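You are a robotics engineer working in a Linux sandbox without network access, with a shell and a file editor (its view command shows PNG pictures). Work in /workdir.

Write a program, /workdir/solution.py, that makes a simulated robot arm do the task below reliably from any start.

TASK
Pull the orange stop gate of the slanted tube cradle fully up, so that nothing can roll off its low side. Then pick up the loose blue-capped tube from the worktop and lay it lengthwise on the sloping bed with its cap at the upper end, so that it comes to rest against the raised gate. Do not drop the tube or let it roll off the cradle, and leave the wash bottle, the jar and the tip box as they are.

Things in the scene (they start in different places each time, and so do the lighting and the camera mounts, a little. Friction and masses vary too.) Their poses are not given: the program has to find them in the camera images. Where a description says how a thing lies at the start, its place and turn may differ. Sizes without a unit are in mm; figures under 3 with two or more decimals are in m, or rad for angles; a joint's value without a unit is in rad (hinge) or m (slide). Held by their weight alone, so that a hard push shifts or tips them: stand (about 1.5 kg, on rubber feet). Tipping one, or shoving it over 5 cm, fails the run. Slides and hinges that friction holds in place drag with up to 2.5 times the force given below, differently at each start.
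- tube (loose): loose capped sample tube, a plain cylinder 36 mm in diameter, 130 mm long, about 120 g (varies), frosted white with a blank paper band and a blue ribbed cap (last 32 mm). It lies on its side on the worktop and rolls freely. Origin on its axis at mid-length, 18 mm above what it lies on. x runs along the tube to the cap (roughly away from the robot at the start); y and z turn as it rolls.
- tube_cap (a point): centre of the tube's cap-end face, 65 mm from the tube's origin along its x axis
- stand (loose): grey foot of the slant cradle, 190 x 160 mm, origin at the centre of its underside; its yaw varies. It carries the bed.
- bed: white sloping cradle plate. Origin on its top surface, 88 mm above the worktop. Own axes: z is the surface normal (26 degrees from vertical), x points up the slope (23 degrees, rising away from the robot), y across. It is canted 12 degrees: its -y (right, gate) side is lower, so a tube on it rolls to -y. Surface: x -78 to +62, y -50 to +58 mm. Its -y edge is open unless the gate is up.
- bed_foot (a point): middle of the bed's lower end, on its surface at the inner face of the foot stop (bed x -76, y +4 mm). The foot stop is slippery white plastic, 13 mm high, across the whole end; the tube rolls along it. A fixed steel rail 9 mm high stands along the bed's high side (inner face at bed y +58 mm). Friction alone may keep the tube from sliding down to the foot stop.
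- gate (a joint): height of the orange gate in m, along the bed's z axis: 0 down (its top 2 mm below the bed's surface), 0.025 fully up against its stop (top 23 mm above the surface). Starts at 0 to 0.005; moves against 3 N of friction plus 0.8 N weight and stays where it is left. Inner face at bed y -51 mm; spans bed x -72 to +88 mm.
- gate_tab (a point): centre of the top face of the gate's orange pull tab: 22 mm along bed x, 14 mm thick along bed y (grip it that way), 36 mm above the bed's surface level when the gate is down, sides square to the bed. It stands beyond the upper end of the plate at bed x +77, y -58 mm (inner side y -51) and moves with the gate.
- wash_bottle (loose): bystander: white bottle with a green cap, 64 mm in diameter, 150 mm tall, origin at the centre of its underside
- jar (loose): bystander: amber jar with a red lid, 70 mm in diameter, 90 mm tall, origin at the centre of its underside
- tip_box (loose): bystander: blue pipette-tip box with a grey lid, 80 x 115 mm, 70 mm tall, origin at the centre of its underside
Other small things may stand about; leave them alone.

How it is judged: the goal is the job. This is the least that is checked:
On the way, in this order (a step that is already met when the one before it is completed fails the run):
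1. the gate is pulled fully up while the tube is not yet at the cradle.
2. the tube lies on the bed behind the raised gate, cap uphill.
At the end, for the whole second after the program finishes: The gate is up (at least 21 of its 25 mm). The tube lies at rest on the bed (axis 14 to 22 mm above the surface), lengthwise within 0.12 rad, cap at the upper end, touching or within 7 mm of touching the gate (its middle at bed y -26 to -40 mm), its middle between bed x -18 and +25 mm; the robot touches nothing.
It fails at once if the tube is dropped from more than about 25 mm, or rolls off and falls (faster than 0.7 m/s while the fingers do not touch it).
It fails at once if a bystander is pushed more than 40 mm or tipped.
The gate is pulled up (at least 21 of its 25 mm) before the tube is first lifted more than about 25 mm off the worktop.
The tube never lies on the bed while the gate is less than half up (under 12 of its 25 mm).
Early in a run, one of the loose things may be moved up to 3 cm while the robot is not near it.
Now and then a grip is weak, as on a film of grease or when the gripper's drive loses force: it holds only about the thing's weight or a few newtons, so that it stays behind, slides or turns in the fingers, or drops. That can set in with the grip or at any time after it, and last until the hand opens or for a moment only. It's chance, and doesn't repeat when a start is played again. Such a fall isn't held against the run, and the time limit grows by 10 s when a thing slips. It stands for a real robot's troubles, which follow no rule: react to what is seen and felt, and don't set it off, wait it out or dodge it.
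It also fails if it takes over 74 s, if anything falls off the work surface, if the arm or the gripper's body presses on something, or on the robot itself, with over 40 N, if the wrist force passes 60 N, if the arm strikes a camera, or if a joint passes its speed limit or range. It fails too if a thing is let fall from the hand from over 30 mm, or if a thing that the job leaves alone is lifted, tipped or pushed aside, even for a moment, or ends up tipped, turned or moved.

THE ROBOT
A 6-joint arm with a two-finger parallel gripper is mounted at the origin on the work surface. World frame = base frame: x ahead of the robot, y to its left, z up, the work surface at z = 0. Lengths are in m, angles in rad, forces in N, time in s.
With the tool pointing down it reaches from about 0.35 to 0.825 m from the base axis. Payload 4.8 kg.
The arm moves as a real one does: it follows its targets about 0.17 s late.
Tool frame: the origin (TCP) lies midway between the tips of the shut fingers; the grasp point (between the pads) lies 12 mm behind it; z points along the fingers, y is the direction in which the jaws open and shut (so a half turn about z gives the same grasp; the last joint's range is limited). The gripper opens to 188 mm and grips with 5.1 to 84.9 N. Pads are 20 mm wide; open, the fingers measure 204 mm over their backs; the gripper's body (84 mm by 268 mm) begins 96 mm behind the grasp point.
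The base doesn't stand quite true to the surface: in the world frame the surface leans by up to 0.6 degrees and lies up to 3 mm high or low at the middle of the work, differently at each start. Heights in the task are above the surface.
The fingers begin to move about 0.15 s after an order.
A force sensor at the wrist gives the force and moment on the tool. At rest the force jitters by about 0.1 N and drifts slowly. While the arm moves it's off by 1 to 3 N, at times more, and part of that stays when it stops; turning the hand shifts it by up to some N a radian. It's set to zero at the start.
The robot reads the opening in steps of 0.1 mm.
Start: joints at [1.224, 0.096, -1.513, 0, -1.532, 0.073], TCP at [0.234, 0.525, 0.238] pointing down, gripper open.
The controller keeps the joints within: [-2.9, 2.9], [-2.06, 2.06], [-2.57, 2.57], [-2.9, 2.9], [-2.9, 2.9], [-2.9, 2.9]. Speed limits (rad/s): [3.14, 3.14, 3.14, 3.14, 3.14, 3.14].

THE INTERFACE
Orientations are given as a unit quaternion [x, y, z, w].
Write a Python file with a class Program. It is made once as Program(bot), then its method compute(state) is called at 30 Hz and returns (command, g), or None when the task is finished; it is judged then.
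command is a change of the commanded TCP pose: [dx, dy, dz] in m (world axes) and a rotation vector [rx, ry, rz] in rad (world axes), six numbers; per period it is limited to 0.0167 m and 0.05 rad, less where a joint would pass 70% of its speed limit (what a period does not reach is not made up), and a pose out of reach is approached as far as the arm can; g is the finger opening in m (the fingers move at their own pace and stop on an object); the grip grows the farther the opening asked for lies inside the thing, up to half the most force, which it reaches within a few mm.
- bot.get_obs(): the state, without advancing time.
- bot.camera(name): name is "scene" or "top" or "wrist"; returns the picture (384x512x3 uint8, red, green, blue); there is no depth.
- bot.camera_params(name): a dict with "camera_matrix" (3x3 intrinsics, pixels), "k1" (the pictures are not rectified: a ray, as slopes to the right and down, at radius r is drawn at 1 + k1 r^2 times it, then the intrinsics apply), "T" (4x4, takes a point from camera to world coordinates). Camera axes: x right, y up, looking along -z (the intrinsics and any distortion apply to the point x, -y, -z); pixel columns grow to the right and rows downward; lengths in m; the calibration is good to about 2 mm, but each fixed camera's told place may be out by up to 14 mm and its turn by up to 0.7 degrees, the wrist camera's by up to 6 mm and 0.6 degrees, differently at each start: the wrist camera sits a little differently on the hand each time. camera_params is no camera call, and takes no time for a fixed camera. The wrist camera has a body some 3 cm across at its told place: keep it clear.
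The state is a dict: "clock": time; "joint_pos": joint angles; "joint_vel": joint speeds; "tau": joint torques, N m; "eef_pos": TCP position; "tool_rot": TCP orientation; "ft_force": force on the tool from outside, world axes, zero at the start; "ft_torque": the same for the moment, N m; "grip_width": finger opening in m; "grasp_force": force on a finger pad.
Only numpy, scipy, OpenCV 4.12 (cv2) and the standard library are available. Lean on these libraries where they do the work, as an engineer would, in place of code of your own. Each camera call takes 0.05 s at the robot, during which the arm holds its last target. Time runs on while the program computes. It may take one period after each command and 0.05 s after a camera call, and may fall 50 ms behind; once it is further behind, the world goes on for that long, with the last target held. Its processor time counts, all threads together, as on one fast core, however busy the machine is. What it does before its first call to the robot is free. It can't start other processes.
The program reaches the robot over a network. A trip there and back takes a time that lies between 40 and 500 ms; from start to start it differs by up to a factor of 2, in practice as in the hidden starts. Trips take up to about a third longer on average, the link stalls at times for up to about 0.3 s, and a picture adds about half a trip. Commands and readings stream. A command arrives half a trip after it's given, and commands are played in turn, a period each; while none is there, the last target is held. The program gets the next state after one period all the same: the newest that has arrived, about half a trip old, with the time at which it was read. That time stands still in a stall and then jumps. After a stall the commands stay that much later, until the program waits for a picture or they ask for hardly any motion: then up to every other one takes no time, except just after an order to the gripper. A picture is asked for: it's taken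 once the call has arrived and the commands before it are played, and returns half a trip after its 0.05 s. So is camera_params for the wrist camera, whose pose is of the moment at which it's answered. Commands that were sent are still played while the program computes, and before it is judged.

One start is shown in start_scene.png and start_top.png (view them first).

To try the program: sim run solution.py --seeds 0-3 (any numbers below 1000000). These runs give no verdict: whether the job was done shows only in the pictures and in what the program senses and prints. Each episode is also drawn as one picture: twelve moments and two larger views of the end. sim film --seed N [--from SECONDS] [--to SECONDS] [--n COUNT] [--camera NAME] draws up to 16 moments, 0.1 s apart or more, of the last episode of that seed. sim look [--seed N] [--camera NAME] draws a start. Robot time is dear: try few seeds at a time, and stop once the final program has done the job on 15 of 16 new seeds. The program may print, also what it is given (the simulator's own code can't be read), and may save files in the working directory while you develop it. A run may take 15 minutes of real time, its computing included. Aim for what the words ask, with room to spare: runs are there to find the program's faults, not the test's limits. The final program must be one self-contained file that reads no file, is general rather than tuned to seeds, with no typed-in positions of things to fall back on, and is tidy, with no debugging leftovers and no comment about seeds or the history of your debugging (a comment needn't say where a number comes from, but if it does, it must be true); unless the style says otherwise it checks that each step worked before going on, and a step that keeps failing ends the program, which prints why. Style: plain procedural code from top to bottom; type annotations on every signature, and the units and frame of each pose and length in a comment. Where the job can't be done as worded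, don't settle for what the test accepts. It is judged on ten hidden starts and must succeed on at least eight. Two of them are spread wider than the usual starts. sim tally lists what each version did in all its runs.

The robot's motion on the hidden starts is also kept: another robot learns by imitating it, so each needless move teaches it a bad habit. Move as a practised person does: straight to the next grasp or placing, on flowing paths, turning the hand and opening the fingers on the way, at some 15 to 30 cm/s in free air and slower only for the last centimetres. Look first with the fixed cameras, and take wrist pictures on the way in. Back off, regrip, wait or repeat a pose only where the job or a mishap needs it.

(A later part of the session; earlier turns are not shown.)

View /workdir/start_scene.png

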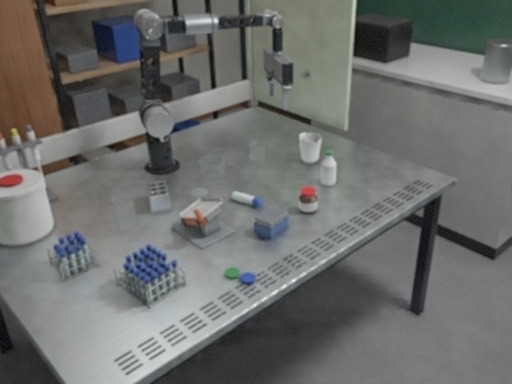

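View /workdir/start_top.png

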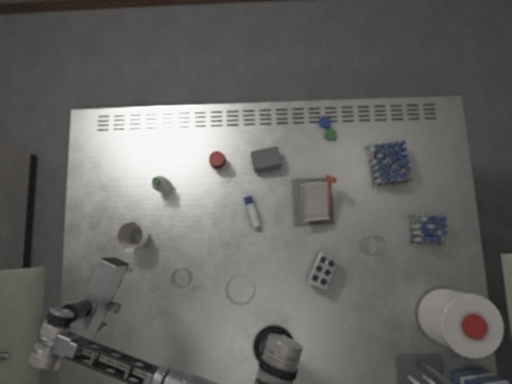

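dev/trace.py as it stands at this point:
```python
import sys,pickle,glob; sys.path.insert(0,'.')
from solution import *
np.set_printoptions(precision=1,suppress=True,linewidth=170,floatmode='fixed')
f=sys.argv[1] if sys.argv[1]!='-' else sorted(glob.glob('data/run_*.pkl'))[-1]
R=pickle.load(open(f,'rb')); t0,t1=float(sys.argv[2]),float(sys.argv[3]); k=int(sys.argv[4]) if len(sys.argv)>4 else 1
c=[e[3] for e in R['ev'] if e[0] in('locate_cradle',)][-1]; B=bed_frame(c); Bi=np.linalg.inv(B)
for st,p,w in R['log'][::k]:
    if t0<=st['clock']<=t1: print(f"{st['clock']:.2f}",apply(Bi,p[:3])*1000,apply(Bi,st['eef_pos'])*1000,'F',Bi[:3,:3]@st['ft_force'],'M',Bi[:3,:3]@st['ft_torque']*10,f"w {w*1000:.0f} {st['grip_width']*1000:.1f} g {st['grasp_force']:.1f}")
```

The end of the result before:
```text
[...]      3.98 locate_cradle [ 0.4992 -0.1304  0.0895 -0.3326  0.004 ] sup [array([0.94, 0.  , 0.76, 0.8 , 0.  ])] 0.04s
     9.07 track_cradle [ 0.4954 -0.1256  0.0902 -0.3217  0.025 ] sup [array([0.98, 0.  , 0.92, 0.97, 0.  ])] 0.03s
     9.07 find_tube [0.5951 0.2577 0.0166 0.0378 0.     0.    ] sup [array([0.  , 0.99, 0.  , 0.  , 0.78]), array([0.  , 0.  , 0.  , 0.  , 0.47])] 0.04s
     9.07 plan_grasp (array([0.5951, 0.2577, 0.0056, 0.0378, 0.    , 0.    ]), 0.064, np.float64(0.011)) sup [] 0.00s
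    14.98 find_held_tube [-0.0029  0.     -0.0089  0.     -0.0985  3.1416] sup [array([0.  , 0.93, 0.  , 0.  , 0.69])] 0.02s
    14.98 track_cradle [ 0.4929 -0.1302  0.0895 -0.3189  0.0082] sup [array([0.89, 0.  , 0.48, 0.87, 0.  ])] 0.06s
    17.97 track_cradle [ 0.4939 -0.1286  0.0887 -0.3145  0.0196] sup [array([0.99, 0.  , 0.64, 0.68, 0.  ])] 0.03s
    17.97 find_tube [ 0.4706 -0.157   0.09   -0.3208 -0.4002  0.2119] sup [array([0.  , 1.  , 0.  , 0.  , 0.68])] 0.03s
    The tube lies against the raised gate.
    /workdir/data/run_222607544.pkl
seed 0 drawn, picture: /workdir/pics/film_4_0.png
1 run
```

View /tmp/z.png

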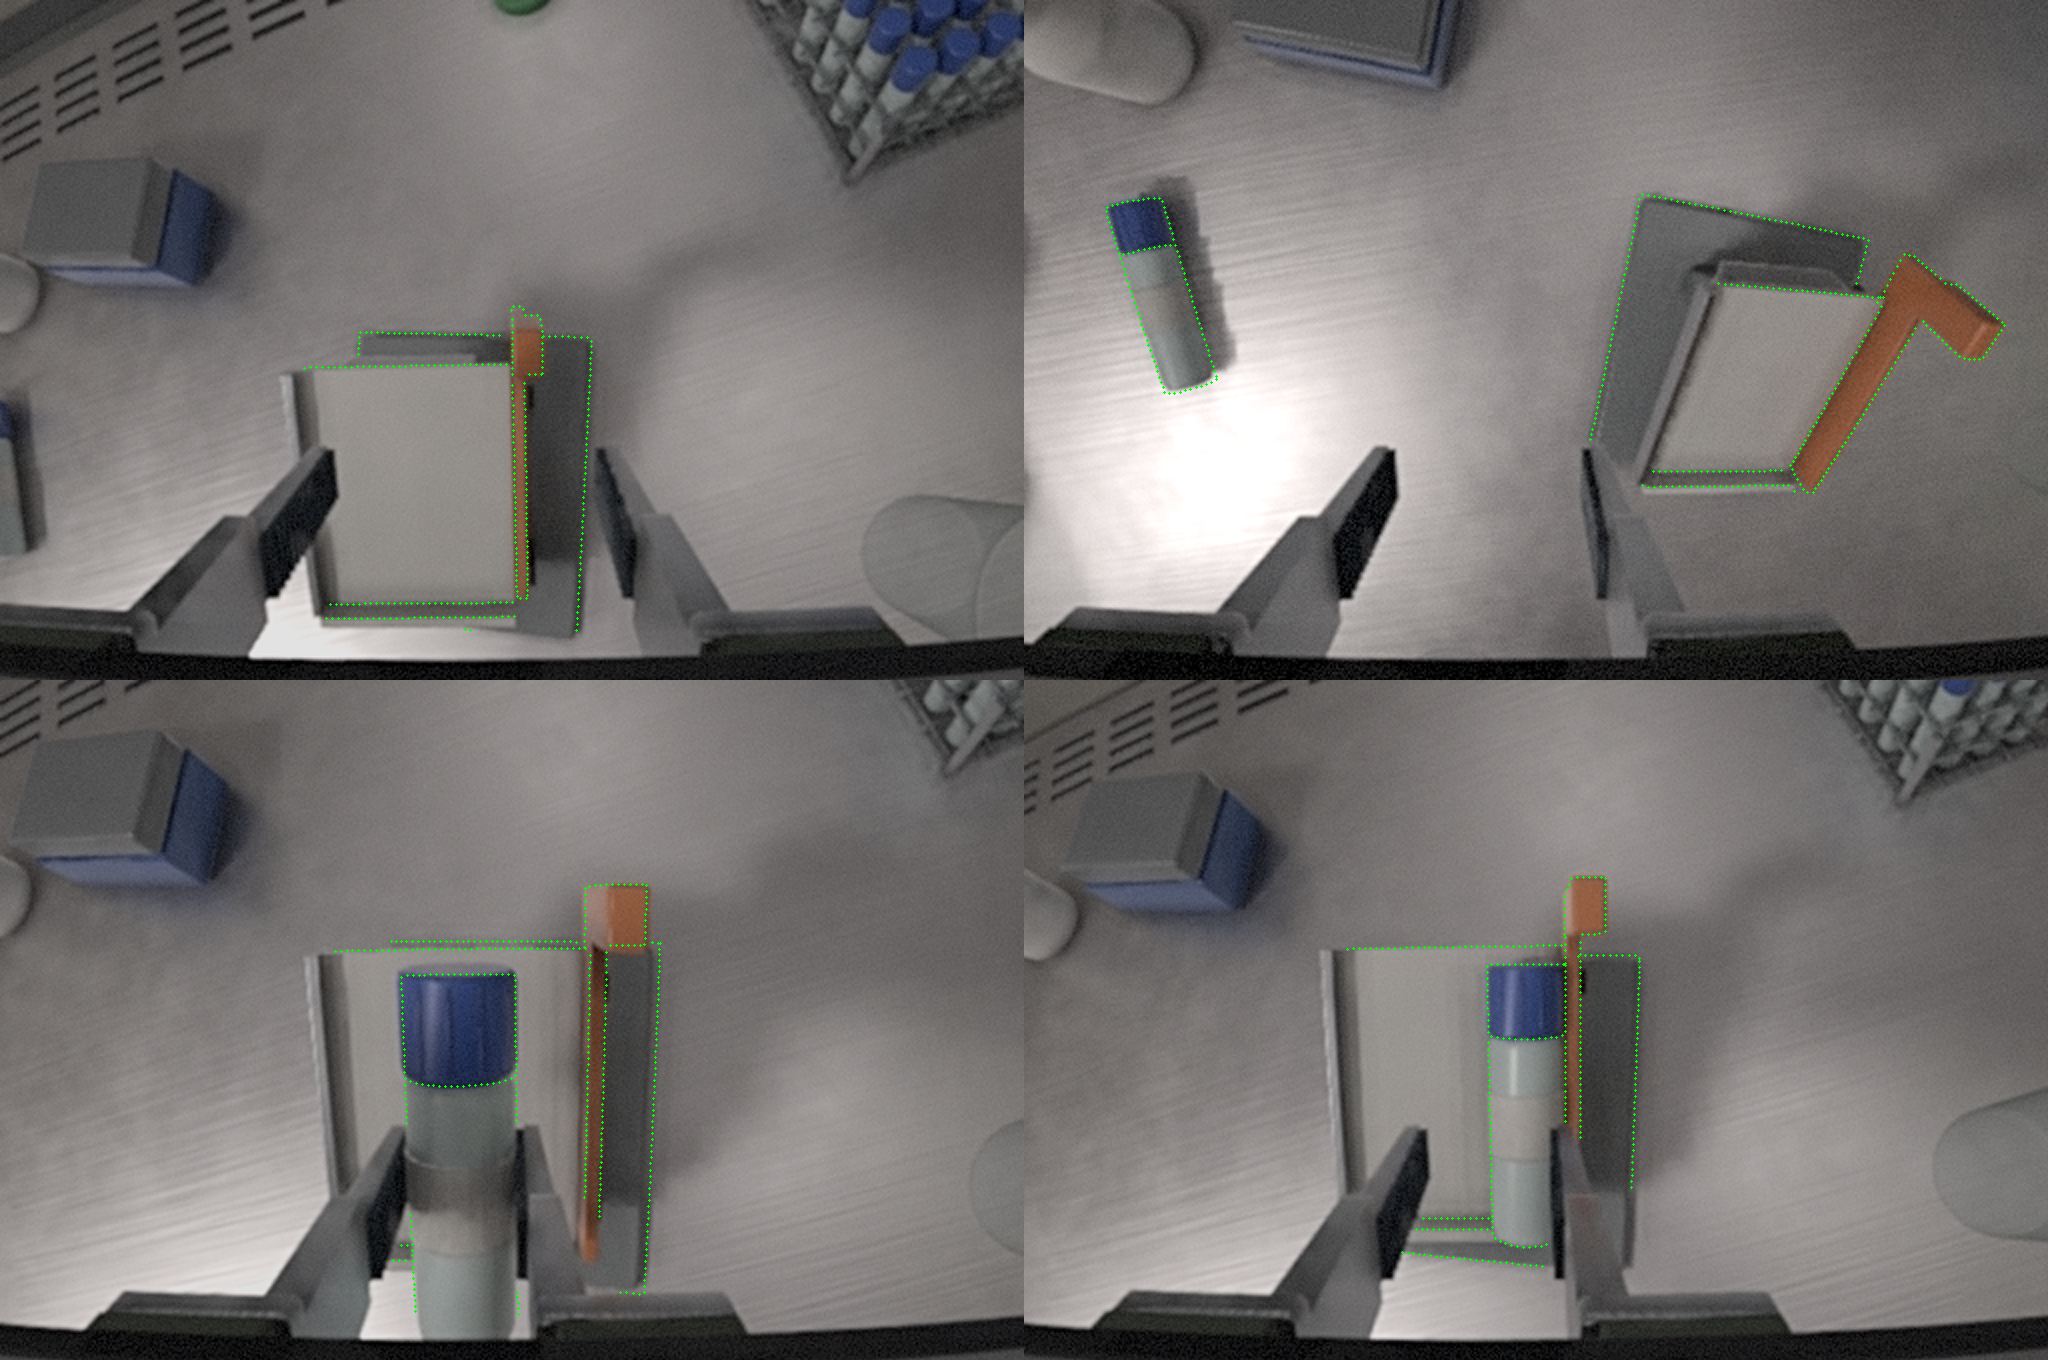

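```bash
cd /workdir; python3 dev/trace.py - 5.0 7.9 3; echo; python3 dev/trace.py - 11 12.6 3; echo;  python3 dev/trace.py - 14.5 18.2 3
```

View /workdir/pics/film_4_0.png

```text
5.08 [ 77.0 -58.0  26.0] [ 76.5 -59.6  54.1] F [ 0.2 -1.6 -1.1] M [-3.0  5.2 -0.2] w 40 40.0 g 0.0
5.17 [ 77.0 -58.0  20.7] [ 78.7 -61.5  44.0] F [ 0.5 -2.5 -0.1] M [-3.3  4.9  0.0] w 40 40.0 g 0.0
5.28 [ 77.0 -58.0  18.2] [ 80.8 -59.8  35.4] F [ 1.5 -0.7 -0.0] M [-2.2  4.3 -0.1] w 40 40.0 g 0.0
5.38 [ 77.0 -58.0  18.0] [ 79.8 -58.7  27.0] F [ 0.3 -0.0 -0.2] M [-2.6  5.1  0.0] w 5 40.0 g 0.0
5.47 [ 77.0 -58.0  18.0] [ 78.9 -58.2  22.3] F [ 0.6 -0.5 -0.1] M [-2.7  5.0 -0.0] w 5 40.0 g 0.0
5.58 [ 77.0 -58.0  18.0] [ 78.3 -57.9  19.7] F [ 0.6 -0.5  0.1] M [-2.8  4.9 -0.1] w 5 40.0 g 0.0
5.68 [ 77.0 -58.0  18.0] [ 78.1 -57.7  18.9] F [ 0.8 -0.4  0.2] M [-2.7  5.1 -0.0] w 5 30.2 g 0.0
5.78 [ 77.0 -58.0  18.1] [ 78.0 -58.3  18.7] F [ 1.0 -1.1 -0.0] M [-3.2  4.2  0.1] w 5 13.8 g 42.5
5.88 [ 77.0 -58.0  20.0] [ 78.0 -58.3  18.7] F [ 0.8 -1.1  0.5] M [-3.1  4.3  0.1] w 5 13.8 g 42.5
5.97 [ 77.0 -58.0  25.0] [ 78.0 -58.3  18.7] F [ 0.9 -1.0  0.7] M [-3.2  4.0  0.1] w 5 13.8 g 42.5
6.08 [ 77.0 -58.0  31.0] [ 78.0 -58.3  18.7] F [ 0.9 -1.1  0.7] M [-3.3  4.0  0.0] w 5 13.8 g 42.4
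6.16 [ 77.0 -58.0  36.0] [ 77.8 -58.2  18.9] F [ 3.1 -2.5 -5.7] M [-7.2 -0.8 -0.1] w 5 13.8 g 42.4
6.28 [ 77.0 -58.0  39.8] [ 75.1 -57.6  23.4] F [ 0.5 -2.8 -6.3] M [-8.2  0.0 -1.7] w 5 13.8 g 42.5
6.38 [ 77.0 -58.0  42.6] [ 75.0 -57.6  29.0] F [ 2.5 -2.7 -6.2] M [-8.2 -2.0 -1.9] w 5 13.8 g 42.5
6.47 [ 77.0 -58.0  44.6] [ 74.4 -57.5  33.7] F [ 1.6 -2.2 -5.6] M [-7.6 -1.7 -1.7] w 5 13.8 g 42.5
6.58 [ 77.0 -58.0  45.4] [ 74.0 -57.4  38.2] F [-0.1 -2.3 -5.6] M [-7.5  2.0 -1.6] w 5 13.8 g 42.5
6.67 [ 77.0 -58.0  45.5] [ 74.1 -57.4  41.1] F [-1.4 -1.4 -5.5] M [-6.5  5.7 -1.5] w 5 13.8 g 42.5
6.78 [ 77.0 -58.0  45.5] [ 73.6 -57.1  42.2] F [ -3.1  -1.7 -10.6] M [-9.0  7.2 -0.7] w 64 13.8 g 42.5
6.88 [ 77.0 -58.0  45.5] [ 73.9 -56.0  43.0] F [ -3.6  -1.8 -10.5] M [-11.3  10.5   1.4] w 64 13.8 g 42.6
6.98 [ 77.0 -58.0  45.5] [ 76.3 -55.1  44.5] F [-1.1 -4.9 -3.1] M [-10.7   8.0   0.1] w 64 17.7 g 1.2
7.08 [ 77.0 -58.0  46.6] [ 81.0 -54.2  47.9] F [ 1.0 -0.4  0.9] M [-2.9  4.5  0.2] w 64 36.2 g 0.0
7.17 [ 77.0 -58.0  52.5] [ 81.0 -54.9  48.0] F [ 0.4 -0.2  0.2] M [-2.9  4.9  0.1] w 64 57.9 g 0.0
7.28 [ 77.0 -58.0  64.4] [ 80.9 -55.6  48.2] F [ 0.5 -0.3 -0.5] M [-2.7  5.2 -0.0] w 64 63.2 g 0.0
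7.38 [ 77.0 -58.0  75.7] [ 80.4 -56.7  50.5] F [ 1.2 -0.3 -0.6] M [-2.9  4.7 -0.0] w 64 63.9 g 0.0
7.46 [ 76.8 -56.7  81.8] [ 78.2 -57.1  55.5] F [ 0.5  0.1 -0.7] M [-3.0  4.8  0.0] w 64 64.0 g 0.0
7.57 [ 75.5 -49.8  85.7] [ 77.4 -57.5  66.3] F [ 0.4 -0.1 -0.5] M [-2.8  5.1 -0.0] w 64 64.0 g 0.0
7.67 [ 72.8 -35.4  89.5] [ 77.8 -57.3  76.4] F [ 0.1 -0.7  0.5] M [-2.9  4.9  0.0] w 64 64.0 g 0.0
7.78 [ 68.9 -14.0  93.1] [ 76.4 -56.5  83.2] F [ 0.7  0.1 -0.5] M [-2.9  4.9  0.0] w 64 64.0 g 0.0
7.88 [64.1 12.3 96.4] [ 74.2 -51.5  87.8] F [ 1.5 -0.2  0.3] M [-3.3  3.9  0.1] w 64 64.0 g 0.0

11.02 [ -51.5  383.5 -111.1] [-24.1 398.1 -55.5] F [ 2.1 -0.1  1.3] M [-0.1 -0.2  0.2] w 64 64.0 g 0.0
11.12 [ -56.6  381.0 -122.9] [-32.6 394.7 -75.7] F [ 0.0 -0.8  0.4] M [-0.2 -0.0 -0.1] w 64 64.0 g 0.0
11.22 [ -60.4  379.1 -131.6] [-40.6 390.9 -94.1] F [ 0.1  0.1 -0.6] M [-0.2 -0.1  0.0] w 64 64.0 g 0.0
11.32 [ -63.2  377.7 -138.1] [ -47.0  387.6 -108.3] F [ 0.2 -1.1 -0.1] M [-0.1 -0.3  0.0] w 64 64.0 g 0.0
11.42 [ -65.2  376.8 -142.6] [ -53.4  384.0 -120.5] F [ 0.0 -1.8 -1.7] M [-0.3 -0.1  0.0] w 64 64.0 g 0.0
11.53 [ -66.0  376.4 -144.4] [ -58.5  381.2 -130.4] F [-0.1 -0.7 -1.0] M [-0.1 -0.0 -0.0] w 64 64.0 g 0.0
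11.62 [ -66.0  376.4 -144.5] [ -61.8  379.6 -136.5] F [ 0.2 -0.8 -0.0] M [-0.2 -0.2  0.1] w 27 64.0 g 0.0
11.72 [ -66.0  376.4 -144.5] [ -64.2  378.4 -141.0] F [ 0.7 -0.8 -0.4] M [-0.3 -0.2  0.0] w 27 64.0 g 0.0
11.82 [ -66.0  376.4 -144.5] [ -65.3  377.8 -143.1] F [ 0.5 -0.6 -0.4] M [-0.2 -0.3  0.1] w 27 64.0 g 0.0
11.92 [ -66.0  376.4 -144.5] [ -65.6  377.7 -143.7] F [ 1.0 -0.2 -0.4] M [-0.1 -0.3 -0.1] w 27 54.2 g 0.0
12.02 [ -66.0  376.4 -144.4] [ -65.9  377.3 -143.7] F [ 0.7 -0.4  0.1] M [-0.1  0.4 -0.1] w 27 35.4 g 42.5
12.12 [ -65.1  376.8 -142.3] [ -65.9  377.3 -143.8] F [ 1.0 -0.4  0.3] M [-0.9 -0.2  0.3] w 27 35.3 g 42.4
12.21 [ -62.1  378.3 -135.4] [ -65.9  377.3 -143.8] F [ 0.6 -0.1  0.7] M [-0.1  0.4  0.0] w 27 35.3 g 42.4
12.32 [ -57.1  380.7 -124.0] [ -65.9  377.3 -143.8] F [0.4 0.4 0.8] M [ 0.6  1.1 -0.5] w 27 35.3 g 42.4
12.42 [ -50.3  384.0 -108.4] [ -66.7  375.9 -142.9] F [-1.4  0.2 -2.9] M [ 0.5 -0.8 -0.1] w 27 35.3 g 42.4
12.53 [-41.4 388.4 -87.7] [ -66.2  374.2 -133.2] F [-1.6 -0.1 -2.6] M [-0.4  0.0 -0.0] w 27 35.3 g 42.4

14.52 [-9.3  4.2 62.1] [-7.4 46.6 72.8] F [ 0.3  0.2 -0.7] M [-3.6  6.0  0.1] w 27 35.3 g 42.4
14.60 [-9.3 -1.8 60.4] [-7.0 27.2 72.7] F [-0.4 -2.2 -1.6] M [-5.7  6.4 -0.0] w 27 35.3 g 42.4
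14.72 [-9.3 -3.4 59.9] [-6.1 11.7 71.4] F [-0.0 -2.1 -0.9] M [-4.3  6.2  0.1] w 27 35.3 g 42.4
14.82 [-9.3 -3.5 59.9] [-6.0  1.9 69.1] F [-0.4 -1.6 -0.2] M [-4.5  6.0 -0.0] w 27 35.3 g 42.4
14.93 [-9.3 -3.5 59.9] [-6.5 -2.3 65.9] F [ 0.1 -1.9 -1.6] M [-4.1  6.3 -0.0] w 27 35.3 g 42.4
15.03 [-9.3 -3.6 59.8] [-7.5 -3.3 63.4] F [-0.2 -1.2 -1.3] M [-3.7  6.2  0.1] w 27 35.3 g 42.4
15.36 [-9.1 -5.0 58.5] [-8.7 -3.7 60.6] F [ 0.2 -1.0 -1.0] M [-3.4  6.2  0.2] w 27 35.3 g 42.4
15.46 [-8.2 -9.9 53.3] [-8.7 -3.8 60.4] F [ 0.2 -0.7 -0.8] M [-3.6  6.3  0.1] w 27 35.3 g 42.4
15.57 [ -7.1 -16.8  44.5] [-8.8 -3.8 58.8] F [ 0.8 -0.7 -0.3] M [-3.2  5.7 -0.0] w 27 35.3 g 42.4
15.67 [ -6.5 -20.2  36.3] [-9.2 -5.0 54.3] F [ 1.0 -0.2 -1.6] M [-3.1  6.5 -0.0] w 27 35.3 g 42.4
15.77 [ -6.5 -20.5  29.2] [-8.5 -8.0 47.4] F [ 0.6  0.7 -1.4] M [-2.2  6.6  0.1] w 27 35.3 g 42.4
15.88 [ -6.5 -20.5  22.7] [ -8.4 -14.0  39.0] F [ 0.1 -0.8 -2.2] M [-3.6  7.3 -0.2] w 27 35.3 g 42.4
15.97 [ -6.5 -20.4  18.0] [ -6.6 -17.5  34.0] F [ 0.3 -0.5 -1.1] M [-3.7  6.8 -0.2] w 27 35.3 g 42.4
16.07 [ -6.5 -20.4  14.4] [ -5.8 -19.2  28.6] F [ 0.6 -0.6 -1.2] M [-3.1  7.5 -0.2] w 27 35.3 g 42.4
16.17 [ -6.5 -20.4  11.9] [ -5.8 -21.0  23.0] F [ 0.0 -1.4 -1.1] M [-3.8  7.6 -0.3] w 27 35.3 g 42.4
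16.27 [ -6.5 -20.4  11.0] [ -5.8 -21.4  18.4] F [ 0.4 -1.1 -1.1] M [-3.4  7.7 -0.4] w 27 35.3 g 42.4
16.37 [ -6.5 -20.4  11.0] [ -5.9 -21.3  14.9] F [ 0.1 -1.4 -0.9] M [-3.4  7.5 -0.3] w 42 35.3 g 42.4
16.40 [ -6.5 -20.4  11.0] [ -5.9 -21.2  14.0] F [-0.3 -1.2 -0.7] M [-3.4  7.8 -0.2] w 42 35.3 g 42.4
16.57 [ -6.5 -20.4  11.0] [ -6.0 -20.6  11.7] F [ 0.1 -0.5 -1.3] M [-3.4  7.5 -0.4] w 42 35.6 g 9.2
16.67 [ -6.6 -20.4  11.3] [ -5.5 -20.5  11.6] F [ 0.3 -0.5  0.5] M [-3.5  6.5 -0.1] w 42 41.0 g 0.1
16.76 [ -6.8 -20.4  13.7] [ -5.5 -20.3  11.6] F [ 0.7 -0.4  0.3] M [-3.0  6.1 -0.1] w 42 41.8 g 0.1
16.88 [ -7.2 -20.5  18.1] [ -5.6 -20.2  11.5] F [ 0.7 -0.6  0.1] M [-3.5  5.9 -0.2] w 42 42.0 g 0.1
16.97 [ -7.8 -20.5  24.1] [ -5.6 -20.3  11.5] F [ 0.6 -0.8  0.1] M [-3.4  5.9 -0.2] w 42 42.0 g 0.1
17.07 [ -8.6 -20.6  32.2] [ -6.3 -19.5  13.0] F [ 1.3 -0.9 -0.1] M [-3.3  5.8 -0.2] w 42 42.0 g 0.1
17.16 [ -9.6 -20.6  43.1] [ -6.8 -18.3  16.5] F [ 0.5 -0.0  0.1] M [-3.4  6.0 -0.2] w 42 42.0 g 0.1
17.27 [-11.0 -20.7  57.5] [ -7.4 -18.5  23.2] F [ 1.0 -0.8  0.1] M [-3.0  6.0 -0.2] w 42 42.0 g 0.0
17.37 [-12.5 -20.8  72.7] [ -8.5 -19.1  31.4] F [ 0.8 -0.8 -0.6] M [-3.0  5.9 -0.2] w 42 42.0 g 0.0
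17.47 [-13.6 -20.9  84.6] [-10.7 -19.7  41.7] F [ 0.9 -0.8 -0.9] M [-3.2  5.9 -0.2] w 42 42.0 g 0.0
17.57 [-14.4 -20.9  92.5] [-14.0 -20.1  53.9] F [-1.2  0.9 -1.6] M [-3.1  6.5 -0.2] w 42 42.0 g 0.0
17.67 [-14.6 -21.0  95.4] [-15.6 -20.4  67.4] F [-0.3 -0.1  0.6] M [-2.9  6.0 -0.2] w 42 42.0 g 0.0
17.77 [-14.7 -21.0  95.6] [-16.4 -20.5  80.2] F [-0.3 -0.3  0.2] M [-2.8  6.3 -0.1] w 42 42.0 g 0.0
17.88 [-14.7 -21.0  95.6] [-15.8 -20.6  88.8] F [ 0.6 -0.0  0.2] M [-2.8  6.0 -0.1] w 42 42.0 g 0.0
17.97 [-14.7 -21.0  95.6] [-15.3 -20.7  92.8] F [0.8 0.1 0.9] M [-2.8  5.7 -0.2] w 42 42.0 g 0.0
```

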